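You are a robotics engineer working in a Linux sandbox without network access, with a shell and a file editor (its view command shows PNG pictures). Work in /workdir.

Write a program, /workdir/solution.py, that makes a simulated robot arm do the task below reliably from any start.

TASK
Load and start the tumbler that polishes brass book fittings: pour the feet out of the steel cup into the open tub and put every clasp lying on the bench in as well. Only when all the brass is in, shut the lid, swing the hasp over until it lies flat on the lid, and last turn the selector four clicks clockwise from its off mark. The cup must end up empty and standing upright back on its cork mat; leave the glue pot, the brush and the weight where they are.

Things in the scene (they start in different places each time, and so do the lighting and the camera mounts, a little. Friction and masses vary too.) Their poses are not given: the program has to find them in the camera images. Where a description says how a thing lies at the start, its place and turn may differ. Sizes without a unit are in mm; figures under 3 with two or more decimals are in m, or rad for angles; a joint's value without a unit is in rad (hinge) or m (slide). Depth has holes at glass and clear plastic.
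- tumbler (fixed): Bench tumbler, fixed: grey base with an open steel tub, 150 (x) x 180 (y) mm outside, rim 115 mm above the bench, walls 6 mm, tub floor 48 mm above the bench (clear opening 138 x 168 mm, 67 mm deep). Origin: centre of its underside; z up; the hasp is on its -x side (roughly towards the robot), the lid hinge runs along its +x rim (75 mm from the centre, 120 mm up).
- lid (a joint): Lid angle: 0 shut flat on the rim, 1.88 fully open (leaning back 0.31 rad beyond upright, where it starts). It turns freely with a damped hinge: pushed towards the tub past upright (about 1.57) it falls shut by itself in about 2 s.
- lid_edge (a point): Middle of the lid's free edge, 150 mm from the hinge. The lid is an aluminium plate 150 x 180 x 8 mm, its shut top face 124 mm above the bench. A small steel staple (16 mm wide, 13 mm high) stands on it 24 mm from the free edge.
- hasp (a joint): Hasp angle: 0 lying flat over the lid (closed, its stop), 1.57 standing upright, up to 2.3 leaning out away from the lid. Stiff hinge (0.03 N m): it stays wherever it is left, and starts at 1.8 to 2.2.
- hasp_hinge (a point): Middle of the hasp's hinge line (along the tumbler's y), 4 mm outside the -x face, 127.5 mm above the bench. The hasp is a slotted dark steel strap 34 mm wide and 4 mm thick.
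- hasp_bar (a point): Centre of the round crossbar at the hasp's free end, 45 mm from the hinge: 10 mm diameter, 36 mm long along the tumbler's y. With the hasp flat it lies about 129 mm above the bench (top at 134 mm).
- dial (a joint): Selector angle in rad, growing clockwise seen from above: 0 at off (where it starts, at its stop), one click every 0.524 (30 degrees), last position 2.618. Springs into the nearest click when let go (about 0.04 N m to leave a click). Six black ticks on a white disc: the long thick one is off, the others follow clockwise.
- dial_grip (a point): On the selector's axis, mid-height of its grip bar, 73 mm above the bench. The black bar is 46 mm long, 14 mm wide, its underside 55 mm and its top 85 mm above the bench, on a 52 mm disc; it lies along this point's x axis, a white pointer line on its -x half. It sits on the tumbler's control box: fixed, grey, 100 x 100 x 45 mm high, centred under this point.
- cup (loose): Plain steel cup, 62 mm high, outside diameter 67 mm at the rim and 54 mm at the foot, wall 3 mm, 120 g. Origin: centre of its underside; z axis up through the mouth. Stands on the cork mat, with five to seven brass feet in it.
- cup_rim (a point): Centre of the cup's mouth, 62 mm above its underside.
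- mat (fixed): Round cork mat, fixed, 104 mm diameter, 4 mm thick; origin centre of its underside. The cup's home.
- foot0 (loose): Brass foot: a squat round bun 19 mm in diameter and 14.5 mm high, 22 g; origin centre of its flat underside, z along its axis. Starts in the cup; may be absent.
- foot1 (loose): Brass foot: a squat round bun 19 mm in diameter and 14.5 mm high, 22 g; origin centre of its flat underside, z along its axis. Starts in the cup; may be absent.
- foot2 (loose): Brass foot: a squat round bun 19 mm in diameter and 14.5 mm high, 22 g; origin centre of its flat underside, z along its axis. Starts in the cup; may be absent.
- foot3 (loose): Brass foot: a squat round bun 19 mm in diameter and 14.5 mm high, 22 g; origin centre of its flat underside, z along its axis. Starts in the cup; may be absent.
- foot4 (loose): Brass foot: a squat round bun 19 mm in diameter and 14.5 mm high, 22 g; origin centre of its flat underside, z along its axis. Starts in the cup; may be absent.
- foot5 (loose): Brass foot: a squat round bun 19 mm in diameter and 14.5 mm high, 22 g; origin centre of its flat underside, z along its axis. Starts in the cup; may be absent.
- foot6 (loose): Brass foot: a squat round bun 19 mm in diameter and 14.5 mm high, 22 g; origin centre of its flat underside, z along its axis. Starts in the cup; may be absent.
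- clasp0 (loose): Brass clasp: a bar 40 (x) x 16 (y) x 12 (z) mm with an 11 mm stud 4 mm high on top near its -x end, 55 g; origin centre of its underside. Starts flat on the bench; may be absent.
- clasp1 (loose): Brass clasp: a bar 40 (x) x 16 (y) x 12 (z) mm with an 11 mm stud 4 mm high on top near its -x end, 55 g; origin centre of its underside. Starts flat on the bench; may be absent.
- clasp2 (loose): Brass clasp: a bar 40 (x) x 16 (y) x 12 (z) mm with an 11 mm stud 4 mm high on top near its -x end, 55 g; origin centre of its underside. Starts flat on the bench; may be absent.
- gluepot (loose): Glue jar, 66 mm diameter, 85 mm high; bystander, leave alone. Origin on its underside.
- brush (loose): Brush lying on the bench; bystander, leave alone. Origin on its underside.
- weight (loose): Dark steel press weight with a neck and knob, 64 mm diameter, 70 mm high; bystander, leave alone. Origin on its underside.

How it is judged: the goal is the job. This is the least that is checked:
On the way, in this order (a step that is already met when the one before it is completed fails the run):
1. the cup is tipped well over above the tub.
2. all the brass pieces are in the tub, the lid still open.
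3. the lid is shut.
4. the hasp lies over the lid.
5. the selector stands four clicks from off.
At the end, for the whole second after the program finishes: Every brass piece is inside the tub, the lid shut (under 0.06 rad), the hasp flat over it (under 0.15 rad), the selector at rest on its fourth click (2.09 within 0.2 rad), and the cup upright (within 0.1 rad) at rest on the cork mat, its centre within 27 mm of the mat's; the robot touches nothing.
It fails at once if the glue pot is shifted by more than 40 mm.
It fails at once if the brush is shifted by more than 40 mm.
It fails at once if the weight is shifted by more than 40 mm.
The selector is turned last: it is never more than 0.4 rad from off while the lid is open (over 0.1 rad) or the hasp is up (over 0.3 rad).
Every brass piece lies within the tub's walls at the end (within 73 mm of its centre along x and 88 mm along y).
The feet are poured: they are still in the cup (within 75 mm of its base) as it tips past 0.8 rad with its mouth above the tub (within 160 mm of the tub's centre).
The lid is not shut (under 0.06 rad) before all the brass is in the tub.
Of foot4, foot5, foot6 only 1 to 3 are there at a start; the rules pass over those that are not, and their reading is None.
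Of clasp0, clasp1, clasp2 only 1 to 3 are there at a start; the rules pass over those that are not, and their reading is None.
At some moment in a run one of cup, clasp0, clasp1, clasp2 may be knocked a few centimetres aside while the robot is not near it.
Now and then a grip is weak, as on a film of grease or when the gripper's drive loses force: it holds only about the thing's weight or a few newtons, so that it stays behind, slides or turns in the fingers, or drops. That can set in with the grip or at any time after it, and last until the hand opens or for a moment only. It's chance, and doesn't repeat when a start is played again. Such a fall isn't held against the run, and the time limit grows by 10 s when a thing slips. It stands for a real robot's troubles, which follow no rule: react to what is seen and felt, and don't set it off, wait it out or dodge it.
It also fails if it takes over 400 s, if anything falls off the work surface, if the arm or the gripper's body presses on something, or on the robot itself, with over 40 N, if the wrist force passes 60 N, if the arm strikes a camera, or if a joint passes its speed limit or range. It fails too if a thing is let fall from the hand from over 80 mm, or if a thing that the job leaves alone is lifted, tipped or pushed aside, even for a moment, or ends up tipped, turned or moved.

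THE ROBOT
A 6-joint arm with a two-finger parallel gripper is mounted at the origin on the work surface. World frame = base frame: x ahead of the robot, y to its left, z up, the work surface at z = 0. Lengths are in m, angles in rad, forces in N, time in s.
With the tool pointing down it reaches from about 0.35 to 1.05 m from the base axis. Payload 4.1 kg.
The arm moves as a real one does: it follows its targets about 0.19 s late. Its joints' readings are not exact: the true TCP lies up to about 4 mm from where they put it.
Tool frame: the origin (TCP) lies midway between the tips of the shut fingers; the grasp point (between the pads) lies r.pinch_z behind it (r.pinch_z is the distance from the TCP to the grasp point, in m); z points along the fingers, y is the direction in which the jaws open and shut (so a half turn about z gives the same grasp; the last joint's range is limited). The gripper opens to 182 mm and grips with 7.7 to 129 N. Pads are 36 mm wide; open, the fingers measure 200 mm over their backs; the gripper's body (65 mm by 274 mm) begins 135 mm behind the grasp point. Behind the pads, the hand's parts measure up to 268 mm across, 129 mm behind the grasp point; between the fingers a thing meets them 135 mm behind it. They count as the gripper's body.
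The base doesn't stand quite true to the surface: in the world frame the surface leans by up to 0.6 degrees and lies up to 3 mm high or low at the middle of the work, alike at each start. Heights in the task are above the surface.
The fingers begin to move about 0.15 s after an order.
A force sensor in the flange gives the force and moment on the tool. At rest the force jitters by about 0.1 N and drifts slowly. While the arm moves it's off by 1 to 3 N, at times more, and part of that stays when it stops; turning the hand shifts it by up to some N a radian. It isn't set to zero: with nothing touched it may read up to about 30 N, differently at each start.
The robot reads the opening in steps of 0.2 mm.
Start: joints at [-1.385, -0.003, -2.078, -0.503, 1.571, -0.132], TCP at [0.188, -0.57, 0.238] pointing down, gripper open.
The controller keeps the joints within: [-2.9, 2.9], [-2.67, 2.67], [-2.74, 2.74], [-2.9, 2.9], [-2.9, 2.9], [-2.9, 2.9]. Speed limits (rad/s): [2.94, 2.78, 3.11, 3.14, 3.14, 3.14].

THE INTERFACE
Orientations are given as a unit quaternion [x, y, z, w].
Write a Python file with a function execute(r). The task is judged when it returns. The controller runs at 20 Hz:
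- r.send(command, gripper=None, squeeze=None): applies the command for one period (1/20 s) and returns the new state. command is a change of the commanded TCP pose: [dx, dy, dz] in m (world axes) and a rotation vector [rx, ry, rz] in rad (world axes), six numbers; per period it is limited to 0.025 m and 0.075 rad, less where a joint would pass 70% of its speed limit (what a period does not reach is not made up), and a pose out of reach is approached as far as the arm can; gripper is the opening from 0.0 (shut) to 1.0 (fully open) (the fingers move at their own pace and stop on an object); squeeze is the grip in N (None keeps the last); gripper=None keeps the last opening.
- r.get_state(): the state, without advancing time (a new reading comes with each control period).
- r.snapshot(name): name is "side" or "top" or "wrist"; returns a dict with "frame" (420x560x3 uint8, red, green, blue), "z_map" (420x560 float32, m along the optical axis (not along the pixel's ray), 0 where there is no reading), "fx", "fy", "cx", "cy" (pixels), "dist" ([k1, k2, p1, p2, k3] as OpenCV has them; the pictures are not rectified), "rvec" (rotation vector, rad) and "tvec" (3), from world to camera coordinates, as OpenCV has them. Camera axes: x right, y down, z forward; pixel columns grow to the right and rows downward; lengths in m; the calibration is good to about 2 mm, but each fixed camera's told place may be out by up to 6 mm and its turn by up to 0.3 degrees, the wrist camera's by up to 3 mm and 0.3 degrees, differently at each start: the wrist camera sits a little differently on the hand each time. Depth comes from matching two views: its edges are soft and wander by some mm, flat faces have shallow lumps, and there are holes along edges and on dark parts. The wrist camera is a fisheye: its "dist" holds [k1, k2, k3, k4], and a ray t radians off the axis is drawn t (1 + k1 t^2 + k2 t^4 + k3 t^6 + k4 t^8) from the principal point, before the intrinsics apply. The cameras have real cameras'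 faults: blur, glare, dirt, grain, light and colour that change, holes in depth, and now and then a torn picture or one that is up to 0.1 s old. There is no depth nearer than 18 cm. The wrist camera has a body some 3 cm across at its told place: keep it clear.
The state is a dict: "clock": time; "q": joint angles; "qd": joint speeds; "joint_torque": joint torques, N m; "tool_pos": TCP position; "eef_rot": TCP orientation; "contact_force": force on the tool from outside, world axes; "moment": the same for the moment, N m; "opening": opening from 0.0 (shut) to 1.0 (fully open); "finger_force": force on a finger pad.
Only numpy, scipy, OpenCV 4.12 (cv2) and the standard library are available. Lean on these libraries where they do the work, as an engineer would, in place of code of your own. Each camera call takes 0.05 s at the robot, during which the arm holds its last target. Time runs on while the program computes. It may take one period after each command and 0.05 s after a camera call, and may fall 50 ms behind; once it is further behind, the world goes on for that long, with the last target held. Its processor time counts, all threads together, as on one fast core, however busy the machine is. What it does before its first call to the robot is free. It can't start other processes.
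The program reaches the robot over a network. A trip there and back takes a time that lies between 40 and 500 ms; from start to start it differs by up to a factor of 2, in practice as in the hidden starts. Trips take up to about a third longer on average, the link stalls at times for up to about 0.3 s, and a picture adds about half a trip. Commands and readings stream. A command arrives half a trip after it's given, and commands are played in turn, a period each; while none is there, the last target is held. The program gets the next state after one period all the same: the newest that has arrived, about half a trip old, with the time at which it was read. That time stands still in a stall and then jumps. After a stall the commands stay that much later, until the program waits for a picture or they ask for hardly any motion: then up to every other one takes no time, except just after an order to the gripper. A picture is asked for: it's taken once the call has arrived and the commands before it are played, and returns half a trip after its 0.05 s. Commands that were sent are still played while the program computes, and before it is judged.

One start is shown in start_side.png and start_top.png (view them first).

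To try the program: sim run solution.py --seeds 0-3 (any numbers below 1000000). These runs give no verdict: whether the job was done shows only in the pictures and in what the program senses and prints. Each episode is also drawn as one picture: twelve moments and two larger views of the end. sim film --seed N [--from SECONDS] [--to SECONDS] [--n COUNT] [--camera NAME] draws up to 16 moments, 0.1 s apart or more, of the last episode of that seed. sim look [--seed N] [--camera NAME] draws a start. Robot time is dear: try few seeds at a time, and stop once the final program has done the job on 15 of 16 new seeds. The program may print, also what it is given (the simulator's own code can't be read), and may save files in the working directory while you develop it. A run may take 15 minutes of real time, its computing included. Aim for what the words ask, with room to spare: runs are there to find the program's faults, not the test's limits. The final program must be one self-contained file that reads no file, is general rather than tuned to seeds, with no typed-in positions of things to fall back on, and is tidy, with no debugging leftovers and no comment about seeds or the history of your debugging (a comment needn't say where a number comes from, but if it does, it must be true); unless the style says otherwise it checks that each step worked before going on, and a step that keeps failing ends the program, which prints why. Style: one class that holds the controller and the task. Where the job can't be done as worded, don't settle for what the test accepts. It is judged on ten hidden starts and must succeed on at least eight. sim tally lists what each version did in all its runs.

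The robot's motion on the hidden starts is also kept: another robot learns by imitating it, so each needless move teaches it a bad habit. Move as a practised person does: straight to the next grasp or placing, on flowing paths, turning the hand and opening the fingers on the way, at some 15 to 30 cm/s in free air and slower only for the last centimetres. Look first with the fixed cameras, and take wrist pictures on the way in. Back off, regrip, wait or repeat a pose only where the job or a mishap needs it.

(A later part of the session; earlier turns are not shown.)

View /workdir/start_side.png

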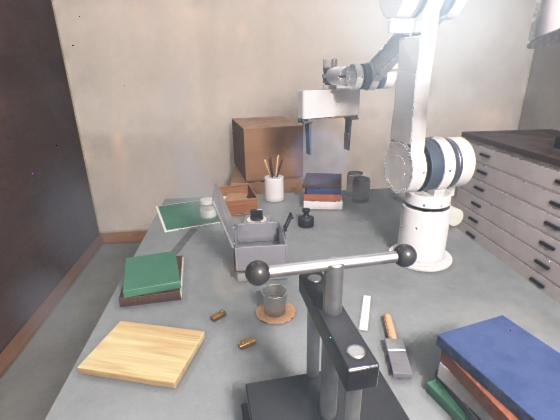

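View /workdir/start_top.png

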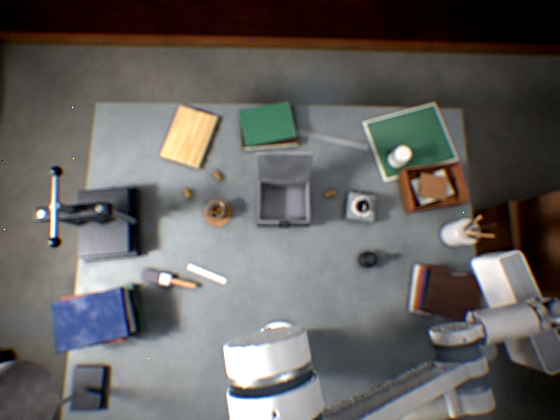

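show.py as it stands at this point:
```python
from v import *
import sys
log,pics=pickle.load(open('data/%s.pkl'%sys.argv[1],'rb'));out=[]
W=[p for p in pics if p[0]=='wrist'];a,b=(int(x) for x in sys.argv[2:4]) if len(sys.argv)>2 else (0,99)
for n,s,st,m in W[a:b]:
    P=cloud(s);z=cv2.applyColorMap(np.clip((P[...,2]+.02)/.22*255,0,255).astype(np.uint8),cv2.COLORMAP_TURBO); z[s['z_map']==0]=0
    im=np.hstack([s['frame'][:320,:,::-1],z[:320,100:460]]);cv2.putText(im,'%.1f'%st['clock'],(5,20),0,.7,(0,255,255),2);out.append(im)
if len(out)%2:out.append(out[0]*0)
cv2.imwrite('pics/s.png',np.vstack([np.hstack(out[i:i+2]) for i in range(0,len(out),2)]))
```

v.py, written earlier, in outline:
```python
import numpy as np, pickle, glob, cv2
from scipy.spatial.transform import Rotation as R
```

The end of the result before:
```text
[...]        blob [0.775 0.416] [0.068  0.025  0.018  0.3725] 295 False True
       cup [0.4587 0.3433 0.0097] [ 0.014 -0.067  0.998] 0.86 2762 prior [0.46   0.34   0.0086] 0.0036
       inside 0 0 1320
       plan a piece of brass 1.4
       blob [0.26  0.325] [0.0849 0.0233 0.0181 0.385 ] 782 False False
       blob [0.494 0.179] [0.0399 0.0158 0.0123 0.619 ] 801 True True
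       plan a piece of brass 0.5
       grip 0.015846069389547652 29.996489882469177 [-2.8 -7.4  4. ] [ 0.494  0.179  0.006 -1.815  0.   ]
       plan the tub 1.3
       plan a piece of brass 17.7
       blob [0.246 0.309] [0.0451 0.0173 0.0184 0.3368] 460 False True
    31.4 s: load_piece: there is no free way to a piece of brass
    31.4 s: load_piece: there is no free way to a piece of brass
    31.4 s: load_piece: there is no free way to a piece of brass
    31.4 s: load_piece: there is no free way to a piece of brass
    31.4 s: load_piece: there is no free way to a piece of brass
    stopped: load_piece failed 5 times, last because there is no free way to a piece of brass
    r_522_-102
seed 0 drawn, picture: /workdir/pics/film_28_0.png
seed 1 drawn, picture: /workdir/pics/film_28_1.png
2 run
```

```bash
cd /workdir; python3 show.py r_599_-49 0 12; cp pics/s.png pics/s1.png; python3 show.py r_599_-49 16 30;cp pics/s.png pics/s2.png; python3 show.py r_522_-102
```

View /workdir/pics/s2.png

View /workdir/pics/s.png

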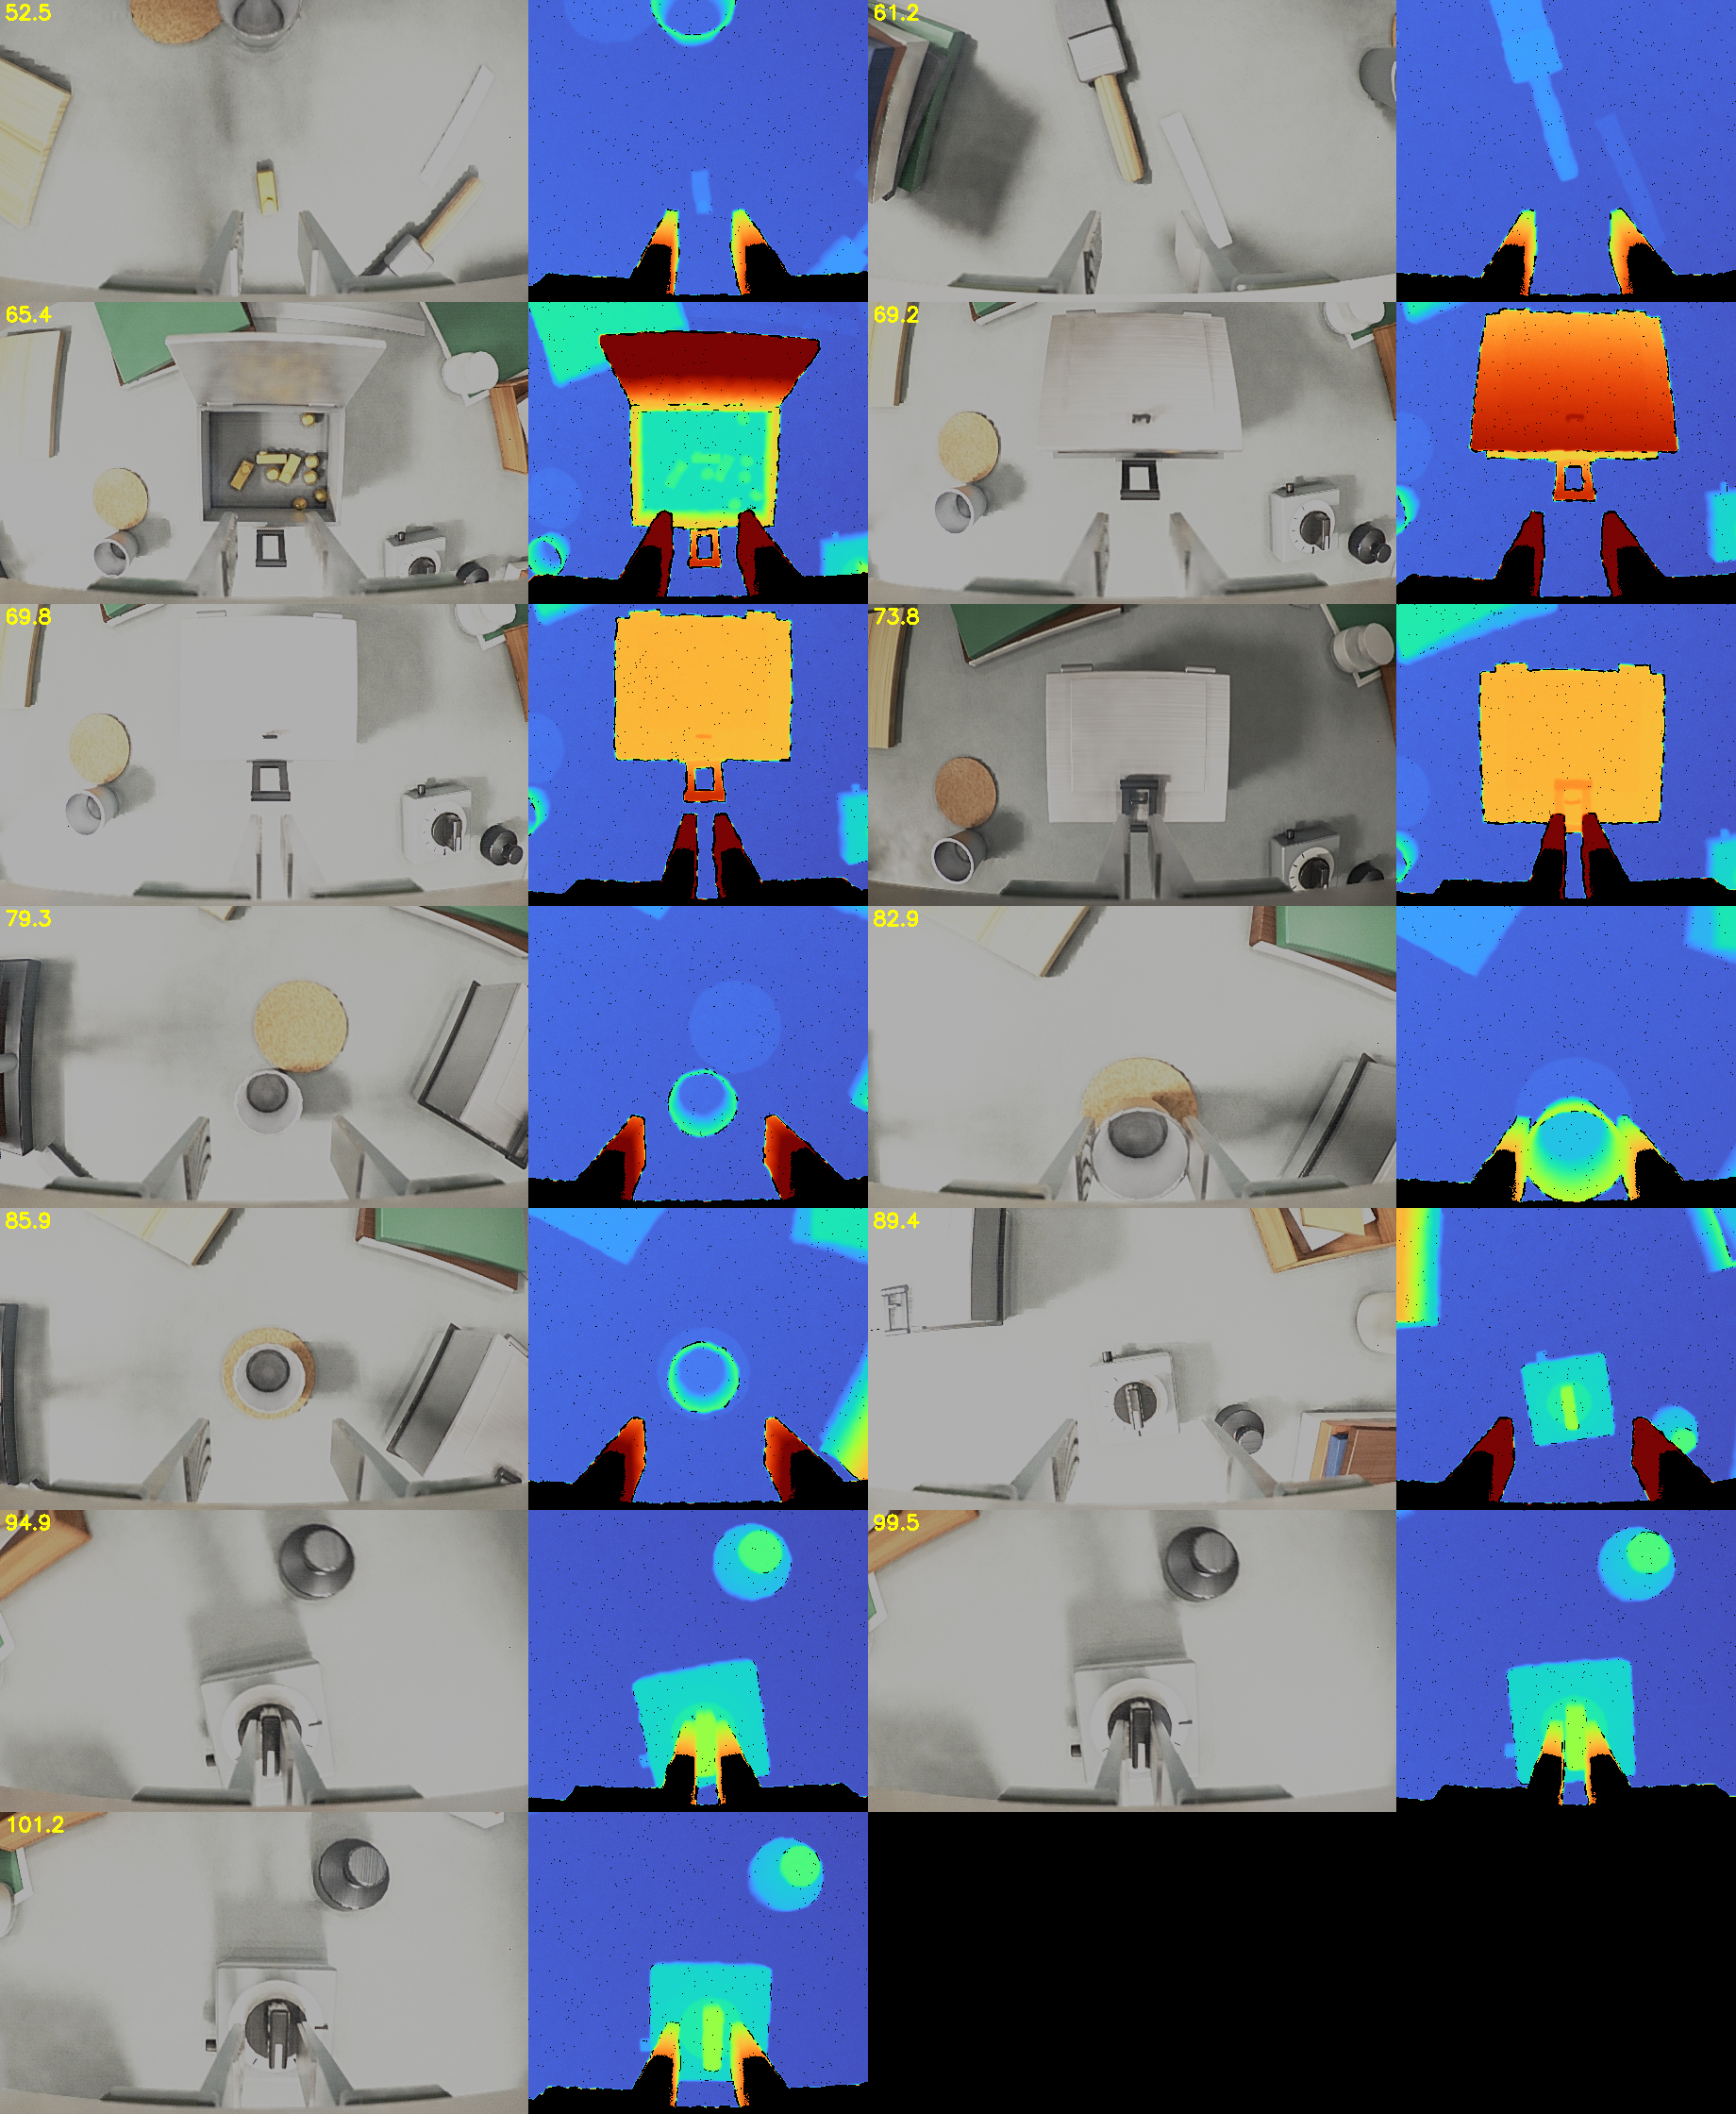

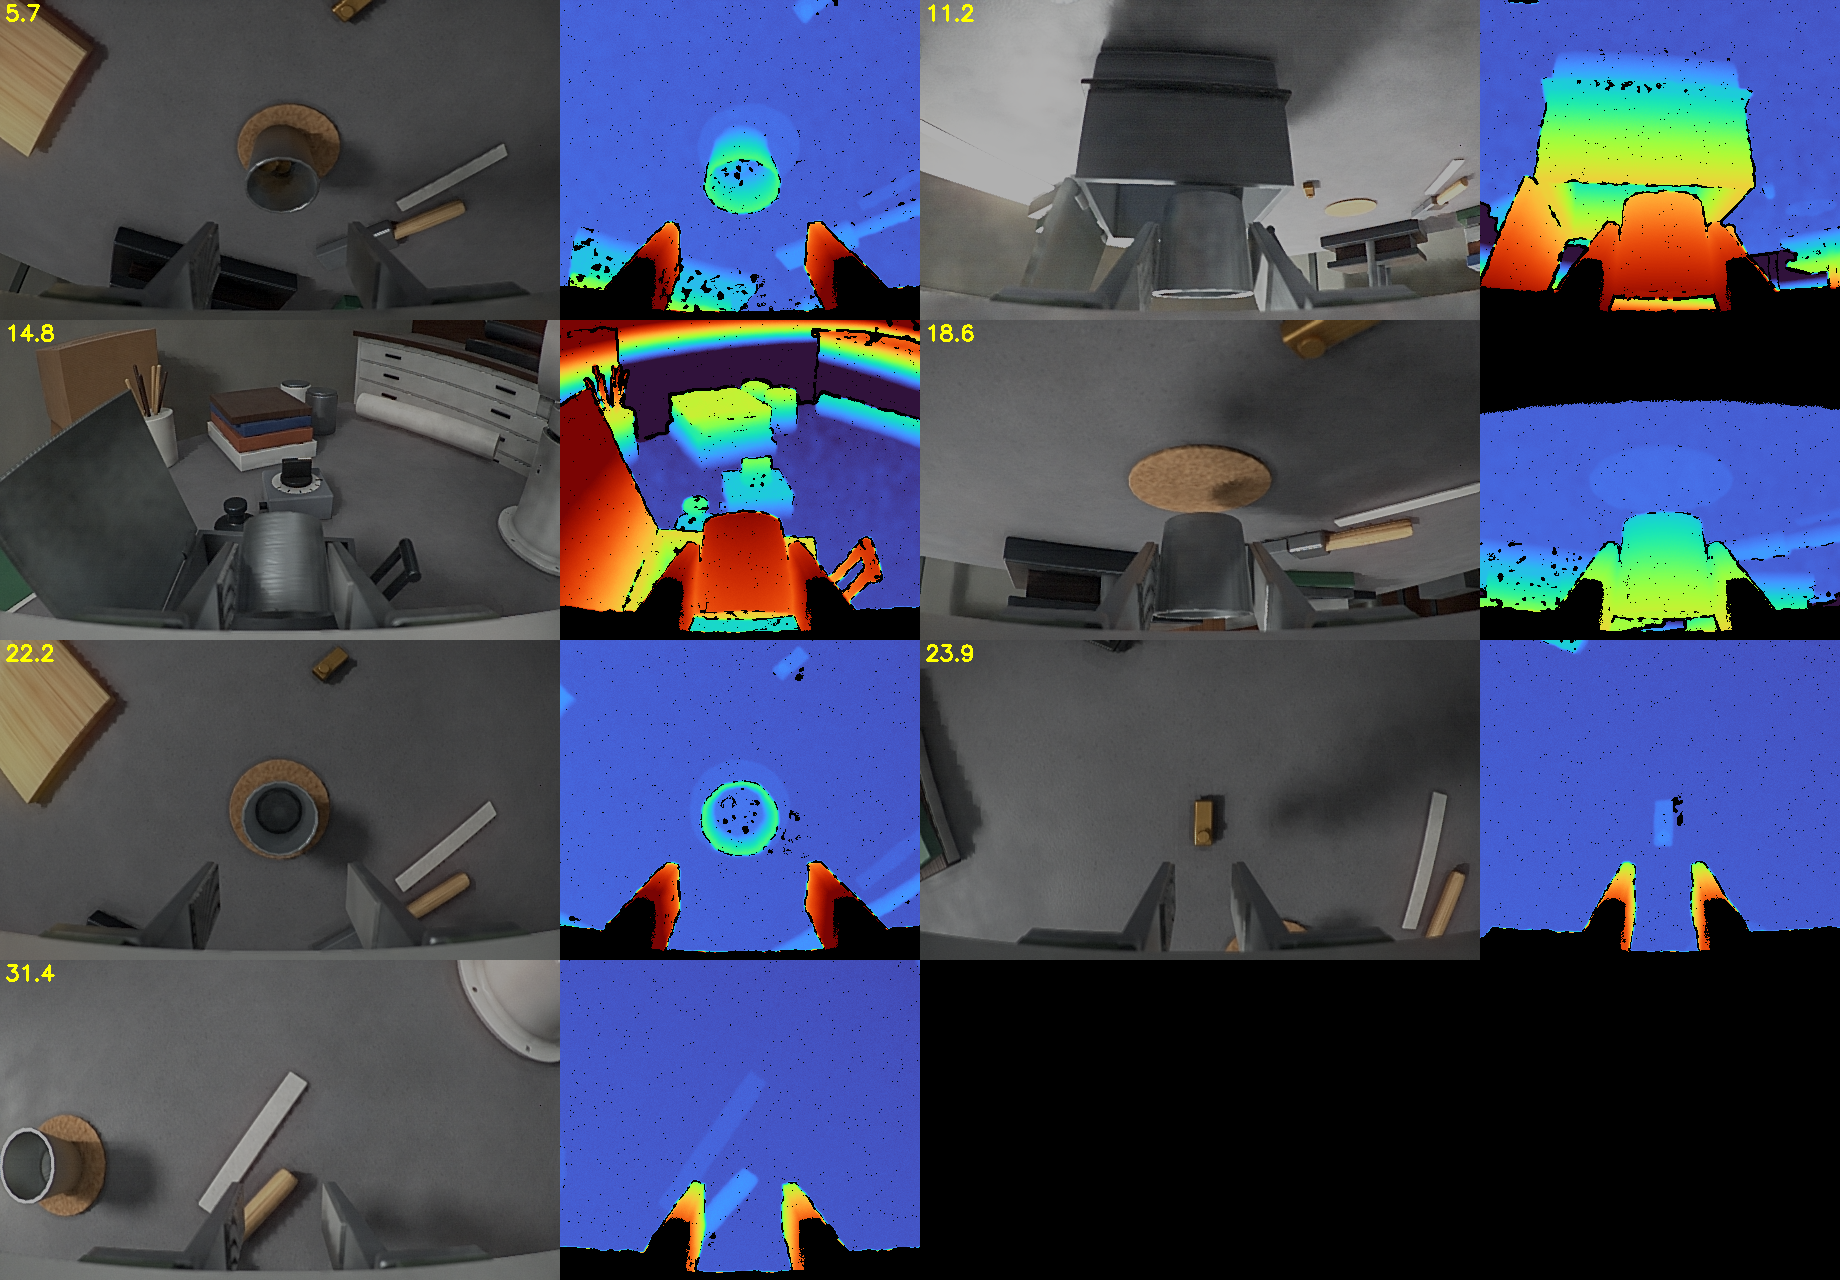

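```bash
cd /workdir; cat > lg.py <<'E'
from v import *
import sys
np.set_printoptions(precision=1,suppress=True,linewidth=170)
log,pics=pickle.load(open('data/%s.pkl'%sys.argv[1],'rb'))
for st,p,g in [l for l in log if float(sys.argv[2])<l[0]['clock']<float(sys.argv[3])][::int(sys.argv[4])]:
    print('%.2f'%st['clock'],(st['tool_pos']*1000),(p[:3]*1000),'%.2f %.2f'%(p[3],p[4]),'F',st['contact_force'],'gap %.1f ff %.1f'%(st['opening']*182,st['finger_force']),g)
E
python3 lg.py r_599_-49 90.3 94.6 2; echo; python3 lg.py r_599_-49 46.5 50 2;  sim film --seed 0 --from 26 --to 48 --n 12 --camera top
```

```text
90.35 [ 382.7 -274.   162.4] [ 374.1 -267.1   79.5] -0.02 0.00 F [ -4.8   3.4 -10.7] gap 38.0 ff 0.0 None
90.45 [ 381.1 -273.5  140.1] [ 374.1 -267.1   72.2] -0.02 0.00 F [ -4.5   3.9 -11.5] gap 38.0 ff 0.0 None
90.53 [ 379.5 -272.5  121.9] [ 374.1 -267.1   68.9] -0.02 0.00 F [ -5.5   3.1 -12.9] gap 38.0 ff 0.0 None
90.64 [ 378.2 -271.6  102.8] [ 374.1 -267.1   68.2] -0.02 0.00 F [ -4.7   3.3 -12.2] gap 38.0 ff 0.0 None
90.75 [ 377.9 -271.4   89. ] [ 374.1 -267.1   68.2] -0.02 0.00 F [ -3.7   3.  -12.2] gap 38.0 ff 0.0 None
90.84 [ 377.7 -271.2   80.4] [ 374.1 -267.1   68.2] -0.02 0.00 F [ -3.8   3.6 -11.8] gap 38.0 ff 0.0 None
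90.94 [ 377.1 -270.6   74.4] [ 374.1 -267.1   68.2] -0.02 0.00 F [ -4.    3.4 -11.4] gap 38.0 ff 0.0 None
91.05 [ 375.9 -269.4   71.1] [ 374.1 -267.1   68.2] -0.02 0.00 F [ -2.9   3.5 -12.1] gap 38.0 ff 0.0 None
91.11 [ 375.5 -269.    70.6] [ 374.1 -267.1   68.2] -0.02 0.00 F [ -3.4   3.8 -11. ] gap 32.7 ff 0.0 None
91.23 [ 375.3 -268.6   70.4] [ 374.1 -267.1   68.2] -0.02 0.00 F [-6.4  7.  -2.5] gap 14.1 ff 11.9 None
91.35 [ 375.3 -268.6   70.4] [ 374.1 -267.1   68.2] -0.02 0.00 F [-5.8  6.7 -4.6] gap 14.1 ff 12.0 None
91.45 [ 375.3 -268.6   70.4] [ 374.1 -267.1   68.2] -0.02 0.00 F [-6.1  6.6 -4.5] gap 14.1 ff 12.0 None
91.55 [ 375.3 -268.6   70.4] [ 374.1 -267.1   68.2] -0.06 0.00 F [-5.9  6.6 -4.5] gap 14.1 ff 12.0 None
91.65 [ 375.3 -268.6   70.4] [ 374.1 -267.1   68.2] -0.14 0.00 F [-5.9  6.5 -4.5] gap 14.1 ff 12.0 None
91.75 [ 375.3 -268.6   70.4] [ 374.1 -267.1   68.2] -0.25 0.00 F [-6.1  6.4 -4.8] gap 14.1 ff 12.0 None
91.84 [ 375.2 -268.6   70.4] [ 374.1 -267.1   68.2] -0.36 0.00 F [-7.5  6.9 -2.4] gap 13.9 ff 11.9 None
91.95 [ 375.2 -268.5   70.3] [ 374.1 -267.1   68.2] -0.48 0.00 F [-7.9  9.4 -0.2] gap 13.9 ff 12.0 None
92.03 [ 375.2 -268.5   70.3] [ 374.1 -267.1   68.2] -0.59 0.00 F [-6.5 10.9  3.3] gap 13.9 ff 12.0 None
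92.13 [ 375.3 -268.3   70.3] [ 374.1 -267.1   68.2] -0.71 0.00 F [-8.7 13.4  5.9] gap 13.9 ff 12.1 None
92.13 [ 375.3 -268.3   70.3] [ 374.1 -267.1   68.2] -0.82 0.00 F [-8.7 13.4  5.9] gap 13.9 ff 12.1 None
92.13 [ 375.3 -268.3   70.3] [ 374.1 -267.1   68.2] -0.94 0.00 F [-8.7 13.4  5.9] gap 13.9 ff 12.1 None
92.41 [ 375.5 -267.9   70.2] [ 374.1 -267.1   68.2] -1.05 0.00 F [-7.1 17.4  5.8] gap 13.9 ff 12.0 None
92.41 [ 375.5 -267.9   70.2] [ 374.1 -267.1   68.2] -1.17 0.00 F [-7.1 17.4  5.8] gap 13.9 ff 12.0 None
92.63 [ 375.6 -267.8   70.2] [ 374.1 -267.1   68.2] -1.28 0.00 F [-4.5 18.6  5.9] gap 13.9 ff 12.0 None
92.75 [ 375.7 -267.7   70.2] [ 374.1 -267.1   68.2] -1.40 0.00 F [-2.  19.8  5.4] gap 13.9 ff 12.0 None
92.84 [ 375.8 -267.6   70.2] [ 374.1 -267.1   68.2] -1.51 0.00 F [-1.6 19.6  4.6] gap 13.9 ff 12.0 None
92.94 [ 375.9 -267.5   70.2] [ 374.1 -267.1   68.2] -1.63 0.00 F [-2.2 20.   3.8] gap 13.9 ff 12.0 None
93.05 [ 376.1 -267.4   70.2] [ 374.1 -267.1   68.2] -1.74 0.00 F [ 1.8 19.7  3.4] gap 13.9 ff 12.0 None
93.14 [ 376.2 -267.3   70.2] [ 374.1 -267.1   68.2] -1.86 0.00 F [ 4.4 18.7  1.6] gap 13.9 ff 12.0 None
93.25 [ 376.3 -267.2   70.3] [ 374.1 -267.1   68.2] -1.97 0.00 F [ 8.5 18.1  0.3] gap 13.9 ff 12.0 None
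93.33 [ 376.4 -267.1   70.3] [ 374.1 -267.1   68.2] -2.06 0.00 F [ 9.9 15.7 -2.4] gap 13.9 ff 12.0 None
93.45 [ 376.5 -267.1   70.3] [ 374.1 -267.1   68.2] -2.10 0.00 F [14.6 13.3 -6.4] gap 13.9 ff 12.0 None
93.54 [ 376.6 -267.    70.3] [ 374.1 -267.1   68.2] -2.11 0.00 F [18.8  8.8 -9.6] gap 13.9 ff 12.0 None
93.63 [ 376.7 -267.    70.4] [ 374.1 -267.1   68.2] -2.11 0.00 F [ 22.    9.  -14.9] gap 13.9 ff 12.0 None
93.70 [ 376.8 -267.    70.4] [ 374.1 -267.1   68.2] -2.10 0.00 F [ 24.7   7.1 -16.9] gap 13.9 ff 12.0 None
93.84 [ 376.9 -267.    70.4] [ 374.1 -267.1   68.2] -2.06 0.00 F [ 27.7   1.9 -18.8] gap 13.9 ff 12.0 None
93.92 [ 377.  -267.    70.4] [ 374.1 -267.1   68.2] -1.97 0.00 F [ 29.2  -0.2 -18.9] gap 13.9 ff 12.0 None
94.03 [ 377.  -267.    70.5] [ 374.1 -267.1   68.2] -1.86 0.00 F [ 31.7   0.3 -19.4] gap 14.1 ff 11.9 None
94.12 [ 377.  -267.    70.5] [ 374.1 -267.1   68.2] -1.74 0.00 F [ 31.3  -0.1 -22.6] gap 14.1 ff 11.9 None
94.22 [ 377.  -267.    70.5] [ 374.1 -267.1   68.2] -1.69 0.00 F [ 32.3  -0.1 -23.3] gap 14.1 ff 11.9 None

46.52 [461.1 417.8  73. ] [456.8 386.4  16.5] -1.23 0.00 F [  5.9   7.7 -12.2] gap 40.2 ff 0.0 None
46.64 [459.6 407.5  62. ] [456.8 386.4  11.2] -1.23 0.00 F [  4.6   7.1 -10.6] gap 40.2 ff 0.0 None
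46.74 [459.  400.9  51.2] [456.8 386.4   8.9] -1.23 0.00 F [  2.5   6.3 -10.2] gap 40.2 ff 0.0 None
46.83 [458.6 397.6  40.5] [456.8 386.4   8.3] -1.23 0.00 F [  3.    6.3 -10.7] gap 40.2 ff 0.0 None
46.95 [458.  395.3  27.4] [456.8 386.4   8.3] -1.23 0.00 F [  3.4   8.3 -12.4] gap 40.2 ff 0.0 None
47.06 [456.8 391.7  17.3] [456.8 386.4   8.3] -1.23 0.00 F [  2.5   6.8 -12.1] gap 40.2 ff 0.0 None
47.15 [456.5 389.1  12.3] [456.8 386.4   8.3] -1.23 0.00 F [  3.1   7.1 -10.8] gap 40.2 ff 0.0 None
47.27 [457.  387.4  10.2] [456.8 386.4   8.3] -1.23 0.00 F [  2.9   7.4 -11. ] gap 40.2 ff 0.0 None
47.36 [457.4 386.8  10.1] [456.8 386.4   8.3] -1.23 0.00 F [  3.    7.1 -10.6] gap 28.3 ff 0.0 None
47.46 [457.6 386.5  10. ] [456.8 386.4   8.3] -1.23 0.00 F [ 2.8  7.5 -9.4] gap 15.6 ff 30.0 None
47.53 [457.7 386.4  10. ] [456.8 386.4   8.3] -1.23 0.00 F [ 2.4  6.9 -7.8] gap 15.6 ff 30.0 None
47.66 [457.5 386.2   9.7] [456.8 386.4   9. ] -1.23 0.00 F [  3.1   6.7 -10.6] gap 15.8 ff 3.4 None
47.76 [457.2 386.    9.3] [456.8 386.3  13.3] -1.23 0.00 F [  3.    7.  -10.7] gap 15.8 ff 2.7 None
47.87 [457.1 385.9   9.1] [457.4 384.   22.7] -1.23 0.00 F [  3.4   6.9 -10.7] gap 15.8 ff 2.7 None
47.95 [457.1 385.9   9.1] [459.9 374.6  34.7] -1.21 0.00 F [  3.3   7.  -10.7] gap 15.8 ff 2.7 None
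48.07 [457.1 385.9   9.1] [464.7 356.5  46.3] -1.18 0.00 F [  3.5   6.9 -10.8] gap 15.8 ff 2.7 None
48.17 [456.4 385.4  10. ] [470.8 333.4  57.2] -1.14 0.00 F [  3.5   6.4 -13.4] gap 15.8 ff 2.7 None
48.26 [456.3 383.6  16. ] [477.2 309.5  68. ] -1.10 0.00 F [  2.6   7.7 -13. ] gap 13.9 ff 0.0 None
48.37 [459.1 377.   29.2] [483.6 285.6  78.8] -1.06 0.00 F [  3.5   8.5 -12.1] gap 2.4 ff 0.0 None
48.44 [462.4 367.6  39. ] [487.9 269.5  86.1] -1.03 0.00 F [  3.4   9.4 -11.6] gap 0.5 ff 0.0 None
48.55 [468.2 347.3  51.6] [489.1 264.7  88.2] -1.03 0.00 F [  1.    8.4 -10.5] gap 0.5 ff 0.0 0.22095977867042627
48.65 [474.1 324.7  62.5] [489.1 264.7  88.2] -1.03 0.00 F [  2.7   4.6 -10.5] gap 0.5 ff 0.0 None
48.75 [480.4 301.4  73.3] [489.1 264.7  88.2] -1.03 0.00 F [  3.2   5.3 -11.9] gap 0.5 ff 0.0 None
48.86 [486.6 280.4  83.6] [489.1 264.7  88.2] -1.03 0.00 F [  2.2   5.  -10.8] gap 0.5 ff 0.0 None
48.97 [490.1 269.   89.2] [489.1 264.7  88.2] -1.03 0.00 F [  2.7   5.6 -10.7] gap 0.5 ff 0.0 None
49.02 [490.4 266.7  89.9] [489.1 264.7  88.2] -1.03 0.00 F [  2.9   6.2 -10.2] gap 4.6 ff 0.0 None
49.14 [489.6 264.8  89.2] [489.1 264.7  88.2] -1.03 0.00 F [  0.7   7.6 -11.1] gap 31.2 ff 0.0 None
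picture: /workdir/pics/part_0_0.png
```

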